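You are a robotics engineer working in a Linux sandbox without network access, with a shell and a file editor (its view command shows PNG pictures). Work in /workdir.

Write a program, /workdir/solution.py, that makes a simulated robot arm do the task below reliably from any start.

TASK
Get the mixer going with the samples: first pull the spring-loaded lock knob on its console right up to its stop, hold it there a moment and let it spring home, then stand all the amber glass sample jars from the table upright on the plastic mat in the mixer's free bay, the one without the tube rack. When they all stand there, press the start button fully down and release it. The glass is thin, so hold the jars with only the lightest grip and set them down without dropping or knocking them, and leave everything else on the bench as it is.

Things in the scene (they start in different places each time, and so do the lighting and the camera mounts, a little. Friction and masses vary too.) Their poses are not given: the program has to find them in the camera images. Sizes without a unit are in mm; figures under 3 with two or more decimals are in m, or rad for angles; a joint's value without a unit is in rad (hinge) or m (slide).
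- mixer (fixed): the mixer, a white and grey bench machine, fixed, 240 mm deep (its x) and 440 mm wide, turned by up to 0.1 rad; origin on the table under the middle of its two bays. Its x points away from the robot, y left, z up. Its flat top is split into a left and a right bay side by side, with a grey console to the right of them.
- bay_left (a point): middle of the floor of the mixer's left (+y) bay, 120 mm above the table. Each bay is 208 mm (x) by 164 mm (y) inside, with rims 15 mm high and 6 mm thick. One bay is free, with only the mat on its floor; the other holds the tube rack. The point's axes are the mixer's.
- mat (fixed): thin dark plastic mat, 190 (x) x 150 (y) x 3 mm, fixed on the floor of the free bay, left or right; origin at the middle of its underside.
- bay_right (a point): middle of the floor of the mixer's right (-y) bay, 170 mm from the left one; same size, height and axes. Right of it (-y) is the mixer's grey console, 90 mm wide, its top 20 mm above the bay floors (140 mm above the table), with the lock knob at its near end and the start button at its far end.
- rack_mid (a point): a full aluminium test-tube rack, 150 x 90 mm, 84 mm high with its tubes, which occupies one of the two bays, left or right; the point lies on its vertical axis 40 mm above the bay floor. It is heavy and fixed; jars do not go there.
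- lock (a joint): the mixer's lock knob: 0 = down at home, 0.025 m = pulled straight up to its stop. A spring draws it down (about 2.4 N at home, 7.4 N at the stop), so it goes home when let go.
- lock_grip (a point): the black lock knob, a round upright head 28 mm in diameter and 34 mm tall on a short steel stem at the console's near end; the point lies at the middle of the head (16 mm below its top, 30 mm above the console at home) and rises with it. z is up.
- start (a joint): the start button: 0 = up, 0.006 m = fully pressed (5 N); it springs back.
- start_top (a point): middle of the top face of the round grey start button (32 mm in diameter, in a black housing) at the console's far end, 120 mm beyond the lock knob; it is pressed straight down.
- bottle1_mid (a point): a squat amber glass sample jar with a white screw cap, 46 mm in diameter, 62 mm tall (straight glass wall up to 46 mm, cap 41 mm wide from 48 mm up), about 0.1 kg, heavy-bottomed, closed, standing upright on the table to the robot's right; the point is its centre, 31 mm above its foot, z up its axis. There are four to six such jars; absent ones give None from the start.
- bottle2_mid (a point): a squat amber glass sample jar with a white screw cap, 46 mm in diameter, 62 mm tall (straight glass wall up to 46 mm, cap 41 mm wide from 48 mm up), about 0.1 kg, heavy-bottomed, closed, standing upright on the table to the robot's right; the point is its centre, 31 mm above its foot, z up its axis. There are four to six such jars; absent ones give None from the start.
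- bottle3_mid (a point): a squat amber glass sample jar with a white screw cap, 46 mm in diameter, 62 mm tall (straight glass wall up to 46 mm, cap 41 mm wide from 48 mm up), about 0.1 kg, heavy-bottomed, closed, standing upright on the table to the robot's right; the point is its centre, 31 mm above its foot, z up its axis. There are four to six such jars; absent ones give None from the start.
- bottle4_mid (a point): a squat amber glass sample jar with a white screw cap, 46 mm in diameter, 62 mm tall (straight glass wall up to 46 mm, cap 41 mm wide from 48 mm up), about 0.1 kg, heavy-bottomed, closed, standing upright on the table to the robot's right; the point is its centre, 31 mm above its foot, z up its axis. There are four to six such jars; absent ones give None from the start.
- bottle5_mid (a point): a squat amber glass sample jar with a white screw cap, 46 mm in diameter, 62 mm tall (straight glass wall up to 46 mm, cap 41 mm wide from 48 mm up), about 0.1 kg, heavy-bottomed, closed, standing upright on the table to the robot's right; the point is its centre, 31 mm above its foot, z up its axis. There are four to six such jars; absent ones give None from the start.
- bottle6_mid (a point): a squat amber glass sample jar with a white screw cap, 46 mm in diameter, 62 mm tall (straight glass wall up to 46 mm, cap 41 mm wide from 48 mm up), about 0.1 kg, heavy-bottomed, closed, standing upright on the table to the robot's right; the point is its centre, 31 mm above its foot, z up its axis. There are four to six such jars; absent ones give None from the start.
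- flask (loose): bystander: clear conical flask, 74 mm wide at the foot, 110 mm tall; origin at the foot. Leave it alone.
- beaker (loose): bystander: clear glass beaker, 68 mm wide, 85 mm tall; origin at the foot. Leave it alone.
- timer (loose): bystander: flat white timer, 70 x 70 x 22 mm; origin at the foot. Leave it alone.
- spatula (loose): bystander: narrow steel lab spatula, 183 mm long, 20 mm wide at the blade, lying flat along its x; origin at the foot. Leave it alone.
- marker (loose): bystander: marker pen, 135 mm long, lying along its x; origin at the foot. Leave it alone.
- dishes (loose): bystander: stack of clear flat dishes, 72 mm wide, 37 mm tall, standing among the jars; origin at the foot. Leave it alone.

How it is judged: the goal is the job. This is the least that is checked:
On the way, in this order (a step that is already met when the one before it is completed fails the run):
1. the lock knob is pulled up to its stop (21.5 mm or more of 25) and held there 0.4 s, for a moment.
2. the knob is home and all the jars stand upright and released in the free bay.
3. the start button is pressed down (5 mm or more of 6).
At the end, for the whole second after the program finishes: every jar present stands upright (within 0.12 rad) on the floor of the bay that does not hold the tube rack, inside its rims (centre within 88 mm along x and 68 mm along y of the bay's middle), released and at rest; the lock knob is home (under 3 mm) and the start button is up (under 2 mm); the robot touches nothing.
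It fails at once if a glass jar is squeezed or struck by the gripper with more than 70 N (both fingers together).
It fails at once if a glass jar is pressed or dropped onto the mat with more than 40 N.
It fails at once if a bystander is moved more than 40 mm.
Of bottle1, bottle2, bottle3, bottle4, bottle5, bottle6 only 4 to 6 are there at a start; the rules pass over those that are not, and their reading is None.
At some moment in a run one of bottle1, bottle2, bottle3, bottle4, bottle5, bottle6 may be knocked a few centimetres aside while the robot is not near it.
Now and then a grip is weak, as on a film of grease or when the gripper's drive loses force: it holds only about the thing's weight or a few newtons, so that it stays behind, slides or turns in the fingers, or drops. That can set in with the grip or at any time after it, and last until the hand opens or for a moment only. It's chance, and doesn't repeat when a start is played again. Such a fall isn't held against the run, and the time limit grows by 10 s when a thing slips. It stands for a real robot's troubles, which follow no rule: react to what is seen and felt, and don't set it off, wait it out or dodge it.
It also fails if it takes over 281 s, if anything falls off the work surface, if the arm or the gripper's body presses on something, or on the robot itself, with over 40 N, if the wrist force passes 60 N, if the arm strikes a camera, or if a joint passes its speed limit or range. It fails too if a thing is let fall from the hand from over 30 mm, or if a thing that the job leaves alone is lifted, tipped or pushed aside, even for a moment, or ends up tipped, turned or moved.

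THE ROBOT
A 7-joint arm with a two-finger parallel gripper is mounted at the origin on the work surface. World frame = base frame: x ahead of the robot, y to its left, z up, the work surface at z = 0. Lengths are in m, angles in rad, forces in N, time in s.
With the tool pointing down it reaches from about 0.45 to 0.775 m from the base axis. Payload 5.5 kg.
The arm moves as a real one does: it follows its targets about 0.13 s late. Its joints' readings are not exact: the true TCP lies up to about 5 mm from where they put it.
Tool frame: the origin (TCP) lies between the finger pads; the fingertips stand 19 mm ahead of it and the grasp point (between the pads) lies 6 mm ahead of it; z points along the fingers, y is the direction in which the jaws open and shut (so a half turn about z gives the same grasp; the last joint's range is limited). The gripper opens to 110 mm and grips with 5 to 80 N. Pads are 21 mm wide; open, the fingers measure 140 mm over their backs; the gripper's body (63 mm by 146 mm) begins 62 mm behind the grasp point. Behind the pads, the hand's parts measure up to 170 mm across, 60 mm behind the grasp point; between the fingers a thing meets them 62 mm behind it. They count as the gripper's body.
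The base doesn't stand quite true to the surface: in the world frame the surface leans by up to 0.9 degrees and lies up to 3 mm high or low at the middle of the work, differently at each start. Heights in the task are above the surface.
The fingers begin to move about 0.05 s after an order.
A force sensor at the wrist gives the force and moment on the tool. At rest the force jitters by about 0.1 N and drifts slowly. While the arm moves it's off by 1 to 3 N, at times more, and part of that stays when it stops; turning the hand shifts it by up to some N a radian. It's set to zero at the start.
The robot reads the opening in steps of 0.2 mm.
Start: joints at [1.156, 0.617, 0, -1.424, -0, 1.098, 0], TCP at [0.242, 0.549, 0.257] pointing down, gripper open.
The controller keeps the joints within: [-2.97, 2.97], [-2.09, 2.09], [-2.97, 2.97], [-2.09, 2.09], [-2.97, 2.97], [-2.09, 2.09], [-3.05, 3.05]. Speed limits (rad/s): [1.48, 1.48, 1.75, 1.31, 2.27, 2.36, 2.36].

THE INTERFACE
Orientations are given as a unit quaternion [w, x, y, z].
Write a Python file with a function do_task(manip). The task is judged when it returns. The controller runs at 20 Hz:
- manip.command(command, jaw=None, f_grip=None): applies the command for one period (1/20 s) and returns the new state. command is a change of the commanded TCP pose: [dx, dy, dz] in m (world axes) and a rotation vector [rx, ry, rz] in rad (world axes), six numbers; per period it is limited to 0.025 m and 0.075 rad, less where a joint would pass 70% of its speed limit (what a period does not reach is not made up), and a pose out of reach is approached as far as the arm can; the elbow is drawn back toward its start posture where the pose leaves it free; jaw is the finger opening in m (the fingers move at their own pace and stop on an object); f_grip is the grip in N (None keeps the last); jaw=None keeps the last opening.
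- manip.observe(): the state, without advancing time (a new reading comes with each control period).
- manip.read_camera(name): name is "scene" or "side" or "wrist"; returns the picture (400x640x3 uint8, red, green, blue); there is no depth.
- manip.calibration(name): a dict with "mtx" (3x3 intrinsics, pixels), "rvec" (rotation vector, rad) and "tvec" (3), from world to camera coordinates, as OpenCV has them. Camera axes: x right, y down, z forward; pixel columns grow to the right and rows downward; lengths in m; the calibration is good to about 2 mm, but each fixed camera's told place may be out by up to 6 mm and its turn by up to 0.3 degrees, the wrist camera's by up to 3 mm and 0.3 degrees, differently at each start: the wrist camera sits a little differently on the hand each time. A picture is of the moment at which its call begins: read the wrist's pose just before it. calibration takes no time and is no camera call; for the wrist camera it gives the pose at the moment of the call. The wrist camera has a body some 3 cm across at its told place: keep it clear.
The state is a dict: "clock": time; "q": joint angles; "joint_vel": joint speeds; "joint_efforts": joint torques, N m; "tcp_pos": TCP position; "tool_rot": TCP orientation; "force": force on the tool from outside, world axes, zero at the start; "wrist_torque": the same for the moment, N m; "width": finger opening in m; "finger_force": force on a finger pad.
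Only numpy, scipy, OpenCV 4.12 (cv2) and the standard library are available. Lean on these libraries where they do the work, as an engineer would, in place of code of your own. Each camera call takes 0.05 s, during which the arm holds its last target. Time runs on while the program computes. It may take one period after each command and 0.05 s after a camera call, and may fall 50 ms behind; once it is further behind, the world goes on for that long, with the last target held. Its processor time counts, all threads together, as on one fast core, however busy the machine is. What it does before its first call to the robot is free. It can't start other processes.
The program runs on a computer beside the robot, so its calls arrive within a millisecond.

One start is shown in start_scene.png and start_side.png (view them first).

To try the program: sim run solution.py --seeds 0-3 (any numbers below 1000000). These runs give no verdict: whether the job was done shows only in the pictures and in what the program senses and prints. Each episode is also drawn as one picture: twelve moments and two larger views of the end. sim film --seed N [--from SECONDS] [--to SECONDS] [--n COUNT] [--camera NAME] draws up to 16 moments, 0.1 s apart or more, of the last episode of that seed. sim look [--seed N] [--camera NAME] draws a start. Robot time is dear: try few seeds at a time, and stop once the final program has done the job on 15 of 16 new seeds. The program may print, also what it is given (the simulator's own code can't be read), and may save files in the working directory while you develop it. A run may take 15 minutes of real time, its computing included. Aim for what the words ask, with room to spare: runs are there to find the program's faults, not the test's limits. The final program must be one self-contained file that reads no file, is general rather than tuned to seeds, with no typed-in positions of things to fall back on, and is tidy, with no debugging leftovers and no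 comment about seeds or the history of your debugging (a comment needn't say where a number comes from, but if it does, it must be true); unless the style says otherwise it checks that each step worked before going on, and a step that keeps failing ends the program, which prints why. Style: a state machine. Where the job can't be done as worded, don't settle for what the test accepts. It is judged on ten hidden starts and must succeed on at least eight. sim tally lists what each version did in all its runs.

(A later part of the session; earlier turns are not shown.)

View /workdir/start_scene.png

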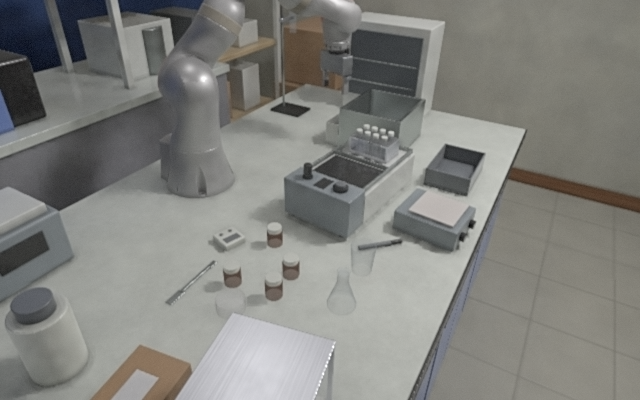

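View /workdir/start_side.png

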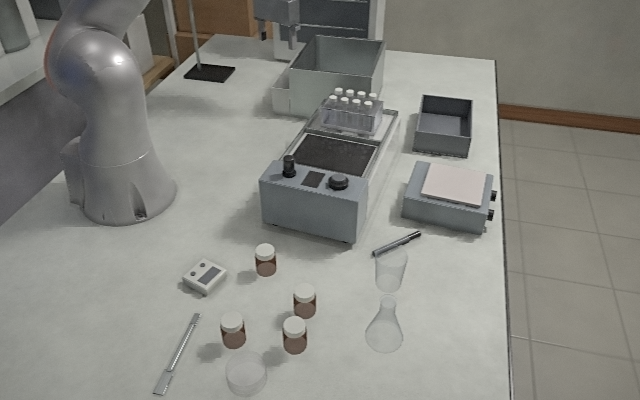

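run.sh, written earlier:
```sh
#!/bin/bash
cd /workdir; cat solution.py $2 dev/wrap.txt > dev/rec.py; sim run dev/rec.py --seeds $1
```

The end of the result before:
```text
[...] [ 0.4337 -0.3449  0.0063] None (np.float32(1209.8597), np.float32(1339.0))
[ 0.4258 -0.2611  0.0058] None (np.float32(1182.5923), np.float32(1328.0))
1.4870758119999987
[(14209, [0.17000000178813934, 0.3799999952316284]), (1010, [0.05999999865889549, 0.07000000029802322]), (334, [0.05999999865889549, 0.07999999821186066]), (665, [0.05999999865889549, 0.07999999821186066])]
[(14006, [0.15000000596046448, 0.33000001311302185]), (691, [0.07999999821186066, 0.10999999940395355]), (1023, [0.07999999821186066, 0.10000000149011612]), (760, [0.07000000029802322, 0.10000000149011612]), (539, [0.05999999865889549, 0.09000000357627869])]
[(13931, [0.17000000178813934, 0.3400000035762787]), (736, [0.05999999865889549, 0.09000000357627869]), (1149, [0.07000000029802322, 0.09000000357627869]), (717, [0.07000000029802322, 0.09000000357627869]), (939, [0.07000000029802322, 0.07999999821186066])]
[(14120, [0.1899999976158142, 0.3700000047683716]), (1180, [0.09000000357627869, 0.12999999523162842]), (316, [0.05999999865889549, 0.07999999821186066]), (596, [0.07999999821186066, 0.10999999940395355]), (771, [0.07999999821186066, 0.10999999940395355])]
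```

```bash
cd /workdir; dev/run.sh 4
```

```text
seed 4: ran (216.26 s, 5.86 s of it while the program computed)
  peaks (forces smoothed over 0.04 s; joint_speed as a share of its limit): {'wrist_N': 26.14, 'joint_speed': 0.7}
  printed:
       0.0 s  find_mixer
    Mixer(origin=array([0.53372903, 0.02119286, 0.14108478]), yaw=np.float64(0.09651989651585056), free_y=0.133) 0.6383785143106161 [-0.00090152  0.00030003 -0.00249893]
       9.5 s  pull_lock
    knob True 20.58679830206399 0.02530734336998866 0.027674999999999998
      16.6 s  check_lock
    [0.46, 0.48, 0.52, 0.54, 0.51, 0.41, 0.35, 0.3, 0.24, 0.22, 0.21, 0.18, 0.15]
      19.4 s  first_survey
    dishes [ 0.55099574 -0.1694971   0.00907978] 0.6596823 0.57928205
    glass [ 0.70549574 -0.2714971   0.00907978] 0.6432138681411743
    glass [ 0.55549574 -0.2399971   0.00907978] 0.4303089380264282
      27.1 s  choose
        [ 0.5039 -0.4416  0.0072] None [-0.0743 -0.5908 -0.1169]
        [ 0.5654 -0.3574  0.0066] None [-0.0049 -0.5129 -0.1175]
        [ 0.4236 -0.3427  0.0098] None [-0.1446 -0.4846 -0.1143]
        [ 0.4404 -0.1644  0.0102] None [-0.1108 -0.3087 -0.1139]
        [ 0.4405 -0.2483  0.0109] None [-0.1188 -0.3923 -0.1132]
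        [ 0.5652 -0.2521  0.0084] None [ 0.005  -0.408  -0.1157]
      27.1 s  pick
    pick 0.027833651527539072 [0.0015 0.0004 0.    ] 990.7666 1196.0
    grip 0.045675 5.001402961788699
      35.9 s  carry
      41.0 s  place
    place True 0.03459290842945402 [-0.20653872 -1.38068466  6.32947961] 0.045675
      45.8 s  survey
      54.9 s  choose
        [ 0.5656 -0.2517  0.0072] None [ 0.0054 -0.4077 -0.1168]
        [ 0.5043 -0.4416  0.0071] None [-0.0739 -0.5908 -0.117 ]
        [ 0.441  -0.2481  0.0091] None [-0.1183 -0.3921 -0.1149]
        [ 0.5655 -0.3566  0.0082] None [-0.0048 -0.5121 -0.1159]
        [ 0.4241 -0.3423  0.0098] None [-0.1442 -0.4843 -0.1143]
        [0.4533 0.188  0.1262] None [-0.064   0.0407  0.0021]
      54.9 s  pick
    pick 0.025723550023378915 [0.0003 0.0004 0.    ] 1038.1329 1233.0
    grip 0.045675 5.000679083605064
      60.4 s  carry
              a jar slipped from the fingers
      61.3 s  survey
      71.7 s  choose
        [ 0.5657 -0.2517  0.007 ] None [ 0.0055 -0.4077 -0.1171]
        [ 0.5044 -0.4415  0.0074] None [-0.0738 -0.5907 -0.1167]
        [ 0.4414 -0.2476  0.0096] None [-0.1178 -0.3917 -0.1145]
        [ 0.5655 -0.3574  0.0062] None [-0.0049 -0.5129 -0.1179]
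        [ 0.4236 -0.3428  0.0089] None [-0.1447 -0.4847 -0.1152]
        [0.4536 0.1879 0.1259] None [-0.0637  0.0407  0.0018]
      71.7 s  pick
    pick 0.026773687557645302 [0.0001 0.0003 0.    ] 1026.9016 1225.0
    grip 0.04545 5.001965728879441
      76.8 s  carry
      82.0 s  place
    place True 0.03383205714899466 [-1.39804077  0.31951984 10.33957533] 0.04545
      86.8 s  survey
      97.4 s  choose
        [ 0.5657 -0.2518  0.0068] None [ 0.0055 -0.4078 -0.1173]
        [ 0.5043 -0.4416  0.0071] None [-0.0739 -0.5908 -0.117 ]
        [ 0.5658 -0.3576  0.0063] None [-0.0046 -0.5131 -0.1178]
        [ 0.4236 -0.3428  0.0083] None [-0.1447 -0.4847 -0.1158]
        [0.4635 0.1066 0.1297] None [-0.0617 -0.0412  0.0056]
        [0.4539 0.2018 0.1287] None [-0.0621  0.0544  0.0046]
      97.4 s  pick
    pick 0.04796466861683218 [0.0005 0.0007 0.    ] 1054.5632 1209.0
    grip 0.045899999999999996 4.999969448927004
     104.1 s  carry
     110.4 s  place
    place True 0.031011924563796048 [-1.67511946 -0.48930409 11.25191668] 0.045899999999999996
     115.4 s  survey
     124.5 s  choose
        [ 0.5655 -0.2517  0.0073] None [ 0.0053 -0.4077 -0.1168]
        [ 0.5043 -0.4411  0.0077] None [-0.0739 -0.5903 -0.1164]
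        [ 0.5654 -0.3574  0.0066] None [-0.0049 -0.5129 -0.1174]
        [0.4635 0.1068 0.1297] None [-0.0616 -0.0411  0.0057]
        [0.5166 0.1938 0.1268] None [-0.0004  0.0404  0.0027]
        [0.4538 0.2015 0.1277] None [-0.0622  0.0542  0.0036]
     124.5 s  pick
    pick 0.025397699377919875 [0.001  0.0001 0.    ] 1023.7949 1217.0
    grip 0.045899999999999996 5.001277221890632
     132.9 s  carry
     138.8 s  place
    place True 0.03464436770335992 [-0.31520605  1.42542151  7.37514141] 0.045899999999999996
     143.6 s  survey
     154.1 s  choose
        [ 0.5657 -0.2519  0.0074] None [ 0.0056 -0.4079 -0.1167]
        [ 0.5043 -0.4416  0.0071] None [-0.0738 -0.5908 -0.117 ]
        [0.5248 0.113  0.129 ] None [-0.     -0.0408  0.005 ]
        [0.4633 0.1064 0.1304] None [-0.0619 -0.0414  0.0063]
        [0.516  0.2084 0.1307] None [0.0004 0.0551 0.0066]
        [0.4541 0.2017 0.1288] None [-0.0618  0.0543  0.0047]
     154.1 s  pick
    pick 1.2123192050415104 [0.0002 0.0005 0.    ] 1066.1177 1206.0
    grip 0.045899999999999996 5.000388803342517
     160.1 s  carry
     166.9 s  place
    place True 0.030081748609456102 [-1.2038518   0.02620926  4.64474455] 0.045899999999999996
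     171.5 s  survey
     180.7 s  choose
        [ 0.5655 -0.2517  0.0072] None [ 0.0054 -0.4077 -0.1169]
        [0.5247 0.1131 0.1286] None [-0.0001 -0.0407  0.0045]
        [0.4629 0.1066 0.1302] None [-0.0622 -0.0412  0.0061]
        [0.5786 0.2002 0.1304] None [0.0619 0.0409 0.0063]
        [0.516  0.2081 0.1315] None [0.0004 0.0547 0.0074]
        [0.4538 0.2015 0.1277] None [-0.0622  0.0542  0.0036]
     180.7 s  pick
    pick -0.0016061082263459023 [ 0.001  -0.0004  0.    ] 971.13104 1195.0
    grip 0.040725 5.001746490597725
     186.8 s  carry
     192.0 s  place
    place True 0.05420040836000624 [-1.54857439 -0.7587104  11.48461975] 0.040725
     195.3 s  survey
     205.1 s  choose
        [0.5859 0.1191 0.1274] None [ 0.0613 -0.0406  0.0033]
        [0.5247 0.1132 0.1287] None [-0.0001 -0.0406  0.0046]
        [0.4637 0.1064 0.1302] None [-0.0615 -0.0415  0.0061]
        [0.577  0.2093 0.1291] None [0.0612 0.05   0.005 ]
        [0.5159 0.2081 0.1315] None [0.0003 0.0548 0.0075]
        [0.4539 0.2017 0.1278] None [-0.0621  0.0543  0.0037]
     205.1 s  press_start
    button 0.002148267712908908 True 18.543937431102332 0.006193938496720647
    Done.
    data/r_21799767.pkl
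seed 4 drawn, picture: /workdir/pics/film_8_4.png
1 run
```

View /workdir/pics/film_8_4.png

```bash
cd /workdir; cat > dev/tr.py <<'E'
import sys,pickle,numpy as np
np.set_printoptions(precision=2,suppress=True,linewidth=170)
d=pickle.load(open(sys.argv[1],'rb'));L=d['log']
for a,b in zip(sys.argv[2::2],sys.argv[3::2]):
    for r in L[(L[:,0]>=float(a))&(L[:,0]<=float(b))]: print('%.2f'%r[0],(r[1:4]*1e3),r[4:7],'%.1f %.1f'%(r[7]*1e3,r[8]))
    print()
E
python3 dev/tr.py data/r_21799767.pkl 12.3 16.6 44.5 45.8 59.6 61.4 35.9 37.5
cat > dev/shots.py <<'E'
import sys,pickle,cv2,numpy as np
d=pickle.load(open(sys.argv[1],'rb'))
S=[s for s in d['shots'] if float(sys.argv[2])<=s[2]['clock']<=float(sys.argv[3])]
ims=[cv2.putText(s[0][:,:,::-1].copy(),'%.1f'%s[2]['clock'],(5,390),0,.7,(0,255,255),2) for s in S][:12]
while len(ims)%3: ims.append(ims[0]*0)
cv2.imwrite('a.png',np.vstack([np.hstack(ims[i:i+3]) for i in range(0,len(ims),3)]))
E
python3 dev/shots.py data/r_21799767.pkl 170 206
```

View /workdir/a.png

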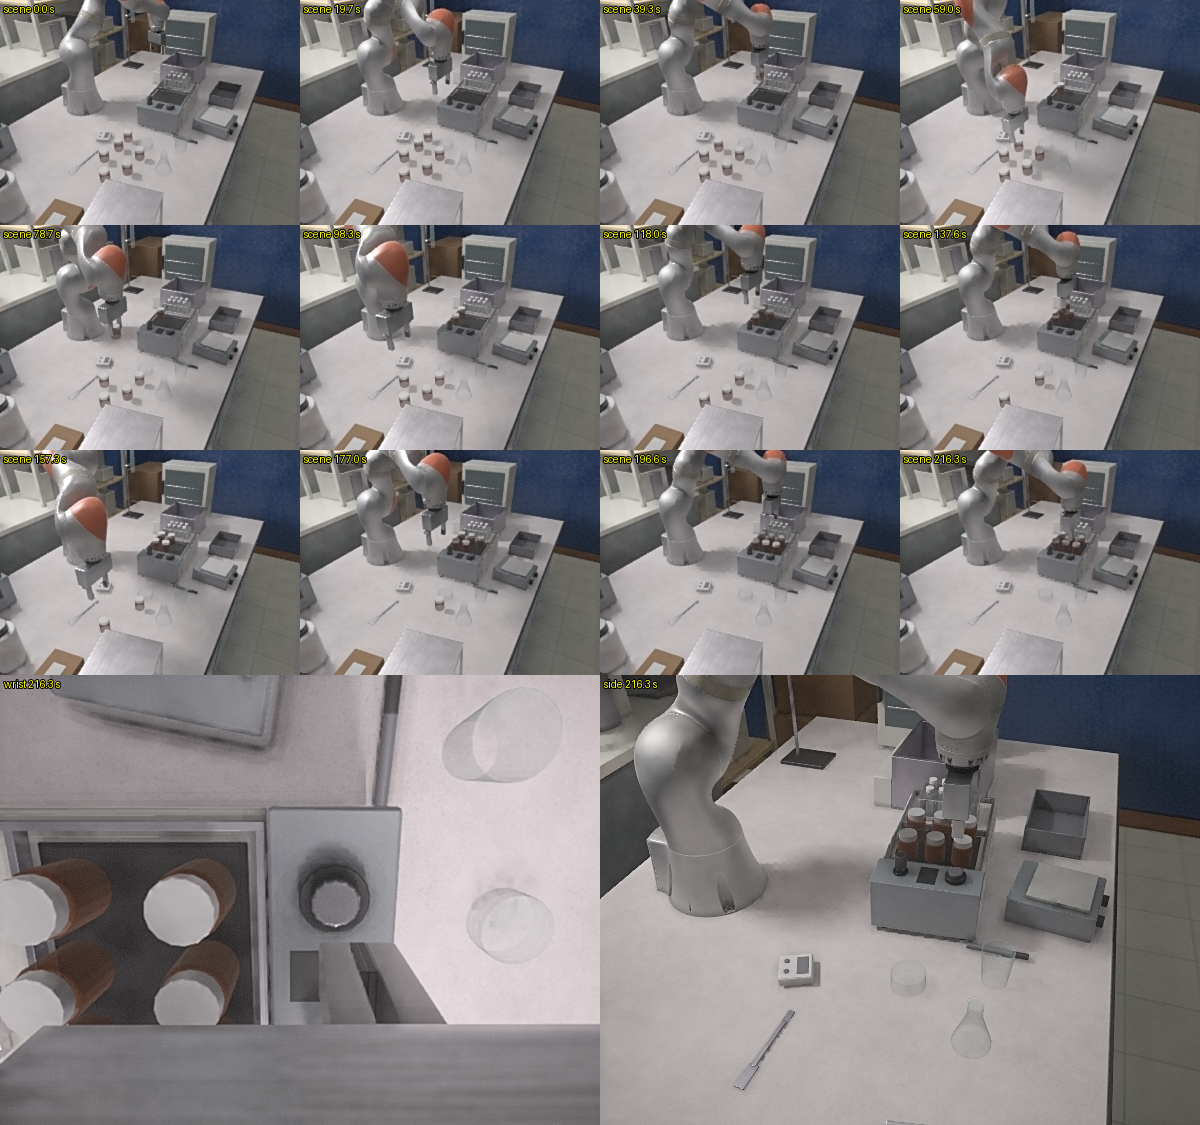

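```text
12.31 [473.98  15.44 182.56] [-0.18  1.54 -0.52] 52.0 0.0
12.36 [473.98  15.43 181.29] [ 0.05  1.61 -0.18] 52.0 0.0
12.41 [473.98  15.42 180.58] [-0.06  1.66  0.  ] 52.0 0.0
12.46 [473.99  15.42 180.24] [0.03 1.7  0.  ] 52.0 0.0
12.51 [474.01  15.42 180.09] [0.16 1.66 0.15] 52.0 0.0
12.56 [474.02  15.41 180.02] [-0.1   1.77 -0.02] 52.0 0.0
12.61 [474.02  15.41 179.98] [-0.06  1.8   0.08] 52.0 0.0
12.66 [474.02  15.41 179.97] [-0.07  1.92  0.07] 52.0 0.0
12.71 [474.03  15.42 179.97] [-0.11  1.85  0.02] 52.0 0.0
12.76 [474.03  15.42 179.97] [0.01 1.94 0.17] 52.0 0.0
12.81 [474.03  15.41 179.96] [-0.01  1.77  0.27] 52.0 0.0
12.86 [474.03  15.41 179.97] [-0.06  1.88  0.14] 52.0 0.0
12.91 [474.03  15.42 179.97] [-0.1   1.75  0.14] 43.0 0.0
12.96 [474.03  15.45 179.96] [-3.04 25.45  5.22] 27.7 27.4
13.01 [474.    15.79 180.  ] [-1.14  7.32  2.63] 27.7 25.0
13.06 [474.01  15.77 180.  ] [-1.27  8.06  2.25] 27.7 25.0
13.11 [473.99  15.77 180.01] [-0.95  8.03  1.32] 27.7 25.0
13.16 [473.95  15.77 180.23] [ 0.37  8.12 -3.59] 27.7 25.0
13.21 [473.96  15.77 180.81] [ 0.54  8.35 -3.45] 27.7 25.0
13.26 [473.96  15.78 181.6 ] [ 0.33  8.46 -3.52] 27.7 25.0
13.31 [473.97  15.78 182.53] [ 0.27  8.51 -3.41] 27.7 25.0
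13.36 [473.98  15.78 183.49] [ 0.18  8.33 -3.89] 27.7 25.0
13.41 [473.98  15.78 184.47] [ 0.68  8.44 -3.96] 27.7 25.0
13.46 [473.99  15.78 185.46] [ 0.74  8.35 -4.31] 27.7 25.0
13.51 [473.99  15.78 186.46] [ 0.87  8.28 -4.46] 27.7 25.0
13.56 [474.    15.78 187.45] [ 1.    8.34 -4.79] 27.7 25.0
13.61 [474.01  15.79 188.45] [ 1.09  8.46 -5.07] 27.7 25.0
13.66 [474.01  15.79 189.45] [ 1.04  8.37 -4.82] 27.7 25.0
13.71 [474.02  15.79 190.45] [ 1.27  8.64 -5.18] 27.7 25.0
13.76 [474.02  15.78 191.44] [ 1.33  8.24 -5.49] 27.7 25.0
13.81 [474.03  15.8  192.44] [ 1.63  8.29 -5.83] 27.7 25.0
13.86 [474.04  15.79 193.44] [ 1.96  8.18 -6.02] 27.7 25.0
13.91 [474.04  15.79 194.44] [ 1.84  8.47 -6.23] 27.7 25.0
13.96 [474.05  15.8  195.44] [ 1.95  8.57 -6.29] 27.7 25.0
14.01 [474.05  15.8  196.43] [ 2.16  8.74 -6.19] 27.7 25.0
14.06 [474.06  15.8  197.43] [ 2.17  8.73 -6.78] 27.7 25.0
14.11 [474.06  15.79 198.43] [ 2.7   8.77 -7.02] 27.7 25.0
14.16 [474.07  15.8  199.42] [ 2.88  8.7  -7.06] 27.7 25.0
14.21 [474.08  15.8  200.41] [ 2.55  8.62 -6.79] 27.7 25.0
14.26 [474.09  15.8  201.19] [ 2.6   8.79 -7.09] 27.7 25.0
14.31 [474.09  15.8  201.7 ] [ 2.6   8.92 -7.43] 27.7 25.0
14.36 [474.09  15.81 202.04] [ 2.69  8.6  -7.42] 27.7 25.0
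14.41 [474.09  15.81 202.31] [ 3.1   8.79 -7.52] 27.7 25.0
14.46 [474.09  15.8  202.54] [ 2.91  8.57 -7.46] 27.7 25.0
14.51 [474.1   15.8  202.75] [ 3.09  8.52 -7.44] 27.7 25.0
14.56 [474.09  15.81 202.95] [ 3.17  8.74 -7.62] 27.7 25.0
14.61 [474.1   15.81 203.16] [ 3.18  8.72 -7.61] 27.7 25.0
14.66 [474.1   15.81 203.36] [ 3.17  8.71 -7.68] 27.7 25.0
14.71 [474.1   15.8  203.55] [ 3.08  8.83 -7.92] 27.7 25.0
14.76 [474.1   15.8  203.76] [ 3.24  8.57 -7.7 ] 27.7 25.0
14.81 [474.09  15.8  203.96] [ 3.14  8.67 -7.85] 27.7 25.0
14.86 [474.1   15.81 204.15] [ 3.18  8.71 -7.91] 27.7 25.0
14.91 [474.1   15.81 204.35] [ 3.31  8.61 -8.29] 27.7 25.0
14.96 [474.09  15.81 204.55] [ 3.18  8.63 -7.94] 27.7 25.0
15.01 [474.1   15.81 204.75] [ 3.29  8.7  -8.05] 27.7 25.0
15.06 [474.11  15.81 204.96] [ 3.21  8.7  -8.19] 27.7 25.0
15.11 [474.1   15.8  205.14] [  4.08   8.65 -12.99] 27.7 25.0
15.16 [474.07  15.8  205.24] [  5.79   8.64 -19.  ] 27.7 25.0
15.21 [474.05  15.81 205.27] [  6.94   8.74 -21.99] 27.7 25.0
15.26 [474.04  15.8  205.3 ] [  7.35   8.67 -23.19] 27.7 25.0
15.31 [474.04  15.8  205.3 ] [  7.59   8.75 -23.78] 27.7 25.0
15.36 [474.04  15.8  205.3 ] [  7.51   8.71 -23.97] 27.7 25.0
15.41 [474.04  15.79 205.32] [  7.58   8.75 -23.86] 27.7 25.0
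15.46 [474.03  15.81 205.31] [  7.52   8.69 -24.08] 27.7 25.0
15.51 [474.04  15.81 205.31] [  7.64   8.69 -24.16] 27.7 25.0
15.56 [474.03  15.8  205.31] [  7.64   8.65 -24.07] 27.7 25.0
15.61 [474.03  15.8  205.31] [  7.61   8.77 -24.  ] 27.7 25.0
15.66 [474.04  15.81 205.32] [  7.66   8.68 -24.06] 27.7 25.0
15.71 [474.03  15.8  205.31] [  7.6    8.66 -24.04] 27.7 25.0
15.76 [474.04  15.8  205.31] [  7.82   8.93 -23.93] 27.7 25.0
15.81 [474.04  15.81 205.31] [  7.58   8.76 -23.93] 27.7 25.0
15.86 [474.04  15.8  205.31] [  7.53   8.69 -23.79] 27.7 25.0
15.91 [474.05  15.8  205.31] [  7.63   8.79 -24.11] 27.7 25.0
15.96 [474.04  15.8  205.31] [  7.73   8.81 -24.02] 27.7 25.0
16.01 [474.03  15.8  205.31] [  7.69   8.69 -23.98] 27.7 25.0
16.06 [474.04  15.79 205.31] [  7.65   8.63 -23.84] 27.7 25.0
16.11 [474.04  15.8  205.31] [  7.69   8.79 -24.08] 27.7 25.0
16.16 [474.04  15.8  205.31] [  7.84   8.8  -24.08] 27.7 25.0
16.21 [473.97  15.58 205.56] [-0.3   1.47  0.11] 36.7 0.0
16.26 [474.01  15.45 205.7 ] [0.15 1.55 0.03] 46.6 0.0
16.31 [474.03  15.42 205.75] [-0.1   1.59 -0.21] 50.2 0.0
16.36 [474.03  15.42 205.76] [-0.27  1.67 -0.21] 51.3 0.0
16.41 [474.03  15.42 205.76] [-0.1   1.72 -0.15] 51.8 0.0
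16.46 [474.03  15.41 205.76] [-0.26  1.55 -0.3 ] 52.0 0.0
16.51 [474.03  15.42 205.76] [-0.22  1.64 -0.17] 52.0 0.0
16.56 [474.03  15.42 205.76] [-0.19  1.61 -0.16] 52.0 0.0

44.50 [455.26 188.38 190.41] [-0.07  1.7  -0.89] 45.7 5.0
44.55 [455.26 188.39 189.66] [ 0.05  1.68 -0.7 ] 45.7 5.0
44.60 [455.26 188.39 188.91] [ 0.16  1.63 -0.6 ] 45.7 5.0
44.65 [455.26 188.39 188.16] [ 0.21  1.55 -0.68] 45.7 5.0
44.70 [455.27 188.39 187.41] [-0.1   1.63 -0.83] 45.7 5.0
44.75 [455.27 188.39 186.66] [-0.05  1.8  -0.68] 45.7 5.0
44.80 [455.26 188.39 185.91] [-0.1   1.74 -0.89] 45.7 5.0
44.85 [455.26 188.4  185.16] [-0.32  1.9  -0.99] 45.7 5.0
44.90 [455.26 188.38 184.41] [-0.09  1.84 -0.86] 45.7 5.0
44.95 [455.26 188.39 183.66] [-0.25  1.96 -1.04] 45.7 5.0
45.00 [455.26 188.39 182.91] [-0.29  1.81 -0.94] 45.7 5.0
45.05 [455.26 188.39 182.16] [-0.31  1.82 -0.66] 45.7 5.0
45.10 [455.26 188.39 181.41] [-0.11  1.93 -0.77] 45.7 5.0
45.15 [455.26 188.39 180.66] [-0.18  1.76 -0.92] 45.7 5.0
45.20 [455.27 188.39 179.91] [-0.39  1.74 -0.75] 45.7 5.0
45.25 [455.26 188.39 179.16] [-0.31  1.57 -0.91] 45.7 5.0
45.30 [455.25 188.39 178.4 ] [ 0.09  1.65 -0.73] 45.7 5.0
45.35 [455.28 188.39 177.68] [-0.22  0.35  5.59] 45.7 5.0
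45.40 [455.37 188.4  177.12] [-0.72  0.45  9.53] 45.7 5.0
45.45 [455.36 188.39 177.09] [-0.3   1.13  4.2 ] 45.7 5.0
45.50 [455.32 188.39 177.3 ] [0.04 1.73 0.1 ] 52.9 0.0
45.55 [455.3  188.39 177.5 ] [0.04 1.42 0.08] 56.9 0.0
45.60 [455.31 188.4  177.61] [-0.08  1.65  0.08] 58.3 0.0
45.65 [455.31 188.39 177.66] [-0.05  1.7   0.  ] 58.7 0.0
45.70 [455.31 188.39 177.68] [-0.06  1.37 -0.11] 58.9 0.0
45.75 [455.31 188.39 177.69] [-0.05  1.72 -0.04] 58.9 0.0
45.80 [455.3  188.39 177.7 ] [-0.08  1.48  0.01] 58.9 0.0

59.64 [ 441.29 -247.77   74.76] [0.62 2.63 0.23] 62.1 0.0
59.69 [ 441.28 -247.76   71.8 ] [ 0.61  2.22 -0.06] 62.1 0.0
59.74 [ 441.28 -247.76   68.92] [0.4  2.   0.06] 62.1 0.0
59.79 [ 441.27 -247.75   66.2 ] [ 0.23  2.03 -0.1 ] 62.1 0.0
59.84 [ 441.25 -247.75   63.69] [-0.01  1.55 -0.13] 62.1 0.0
59.89 [ 441.25 -247.75   61.44] [ 0.38  1.47 -0.15] 62.1 0.0
59.94 [ 441.24 -247.74   59.51] [0.32 1.7  0.  ] 62.1 0.0
59.99 [ 441.23 -247.74   57.91] [ 0.19  1.85 -0.34] 62.1 0.0
60.04 [ 441.23 -247.73   56.7 ] [ 0.14  1.99 -0.17] 62.1 0.0
60.09 [ 441.22 -247.73   55.88] [ 0.31  1.7  -0.48] 62.1 0.0
60.14 [ 441.22 -247.74   55.42] [ 0.17  2.04 -0.1 ] 62.1 0.0
60.19 [ 441.23 -247.75   55.21] [ 0.17  1.84 -0.09] 62.1 0.0
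60.24 [ 441.25 -247.74   55.11] [0.07 1.93 0.11] 62.1 0.0
60.29 [ 441.26 -247.75   55.07] [0.12 2.05 0.15] 52.9 0.0
60.34 [ 441.26 -247.76   55.06] [-0.07  1.95  0.59] 45.7 5.0
60.39 [ 441.25 -247.76   55.05] [-0.1   1.82  0.77] 45.7 5.0
60.44 [ 441.26 -247.78   55.05] [-0.13  1.84  1.02] 45.7 5.0
60.49 [ 441.26 -247.77   55.06] [ 0.13  1.82 -0.05] 45.4 5.0
60.54 [ 441.24 -247.74   55.22] [-0.17  1.76 -0.75] 45.4 5.0
60.59 [ 441.21 -247.72   55.91] [-0.17  1.7  -1.33] 45.4 5.0
60.64 [ 441.18 -247.7    57.46] [ 0.    1.91 -1.4 ] 45.4 5.0
60.69 [ 441.17 -247.69   60.01] [ 0.23  2.13 -1.44] 45.4 5.0
60.74 [ 441.16 -247.69   63.63] [ 0.28  2.54 -1.84] 45.2 5.0
60.79 [ 441.18 -247.69   68.33] [-0.17  1.68 -0.28] 44.3 4.5
60.84 [ 441.24 -247.73   74.1 ] [ 0.69  2.49 -1.58] 40.7 5.0
60.89 [ 441.24 -247.72   80.79] [ 0.87  1.44 -2.19] 40.7 5.0
60.94 [ 441.27 -247.73   88.41] [ 0.37  1.48 -1.24] 28.8 0.0
60.99 [ 441.36 -247.79   96.36] [0.   1.48 7.62] 10.1 0.0
61.04 [ 442.   -248.19   97.6 ] [0.99 1.6  4.68] 3.6 0.0
61.09 [ 441.71 -248.     93.67] [-0.38  1.83 -1.62] 1.1 0.0
61.14 [ 441.36 -247.78   90.79] [ 0.06  1.83 -1.54] 0.5 0.0
61.19 [ 441.26 -247.71   89.36] [ 0.06  1.87 -0.65] 0.5 0.0
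61.24 [ 441.24 -247.71   88.72] [ 0.18  1.87 -0.26] 0.5 0.0
61.29 [ 441.27 -247.71   88.45] [ 0.2   1.67 -0.07] 0.5 0.0
61.34 [ 441.28 -247.72   88.33] [ 0.07  1.64 -0.05] 0.5 0.0
61.39 [ 441.29 -247.73   88.28] [0.13 1.66 0.1 ] 0.5 0.0

35.90 [ 441.87 -164.01   56.12] [0.9  2.72 0.3 ] 45.7 5.0
35.95 [ 441.84 -164.     56.29] [ 1.02  2.37 -1.56] 45.7 5.0
36.00 [ 441.8  -164.     57.03] [ 1.2   2.34 -1.82] 45.7 5.0
36.05 [ 441.77 -164.     58.67] [ 1.01  2.57 -2.21] 45.7 5.0
36.10 [ 441.75 -164.01   61.39] [ 0.68  3.15 -2.32] 45.7 5.0
36.15 [ 441.77 -163.97   65.25] [ 1.13  2.61 -2.18] 45.7 5.0
36.20 [ 441.79 -163.94   70.24] [ 1.32  3.   -2.13] 45.7 5.0
36.25 [ 441.81 -163.98   76.32] [ 1.62  2.63 -1.74] 45.7 5.0
36.30 [ 441.84 -164.     83.42] [ 1.56  2.65 -1.46] 45.7 5.0
36.35 [ 441.88 -164.01   91.48] [ 1.03  3.   -1.66] 45.7 5.0
36.40 [ 441.92 -164.03  100.4 ] [ 1.15  2.65 -1.81] 45.7 5.0
36.45 [ 441.97 -164.05  110.06] [ 0.8   2.85 -1.59] 45.7 5.0
36.50 [ 442.01 -164.06  120.35] [ 1.06  2.37 -1.56] 45.7 5.0
36.55 [ 442.04 -164.07  131.16] [ 1.16  2.73 -1.3 ] 45.7 5.0
36.60 [ 442.08 -164.08  142.36] [ 0.6   2.65 -0.97] 45.7 5.0
36.65 [ 442.1  -164.09  153.82] [ 1.07  2.51 -0.56] 45.7 5.0
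36.70 [ 442.13 -164.1   165.41] [ 0.57  2.85 -1.57] 45.7 5.0
36.75 [ 442.15 -164.13  176.98] [ 1.65  2.44 -0.75] 45.7 5.0
36.80 [ 442.16 -164.11  188.41] [ 0.86  2.69 -0.3 ] 45.7 5.0
36.85 [ 442.17 -164.12  199.57] [ 1.47  2.46 -1.04] 45.7 5.0
36.90 [ 442.17 -164.11  210.3 ] [ 1.35  2.62 -0.85] 45.7 5.0
36.95 [ 442.15 -164.11  220.5 ] [0.92 2.66 0.06] 45.7 5.0
37.00 [ 442.14 -164.1   230.05] [ 1.18  2.28 -0.94] 45.7 5.0
37.05 [ 442.12 -164.11  238.83] [ 1.4   2.74 -0.76] 45.7 5.0
37.10 [ 442.09 -164.1   246.74] [ 1.54  2.28 -0.7 ] 45.7 5.0
37.15 [ 442.07 -164.09  253.68] [ 1.43  2.85 -0.13] 45.7 5.0
37.20 [ 442.05 -164.08  259.58] [ 1.14  2.81 -0.37] 45.7 5.0
37.25 [ 442.02 -164.08  264.36] [0.62 2.52 0.3 ] 45.7 5.0
37.30 [ 442.   -164.06  267.97] [0.49 2.42 0.09] 45.7 5.0
37.35 [ 441.98 -164.06  270.38] [ 0.89  2.59 -0.02] 45.7 5.0
37.40 [ 441.96 -164.05  271.72] [ 1.32  2.89 -0.22] 45.7 5.0
37.45 [ 441.92 -164.03  272.36] [ 1.05  2.67 -0.73] 45.7 5.0
37.50 [ 441.91 -163.86  272.66] [ 1.2   1.98 -0.95] 45.7 5.0
```

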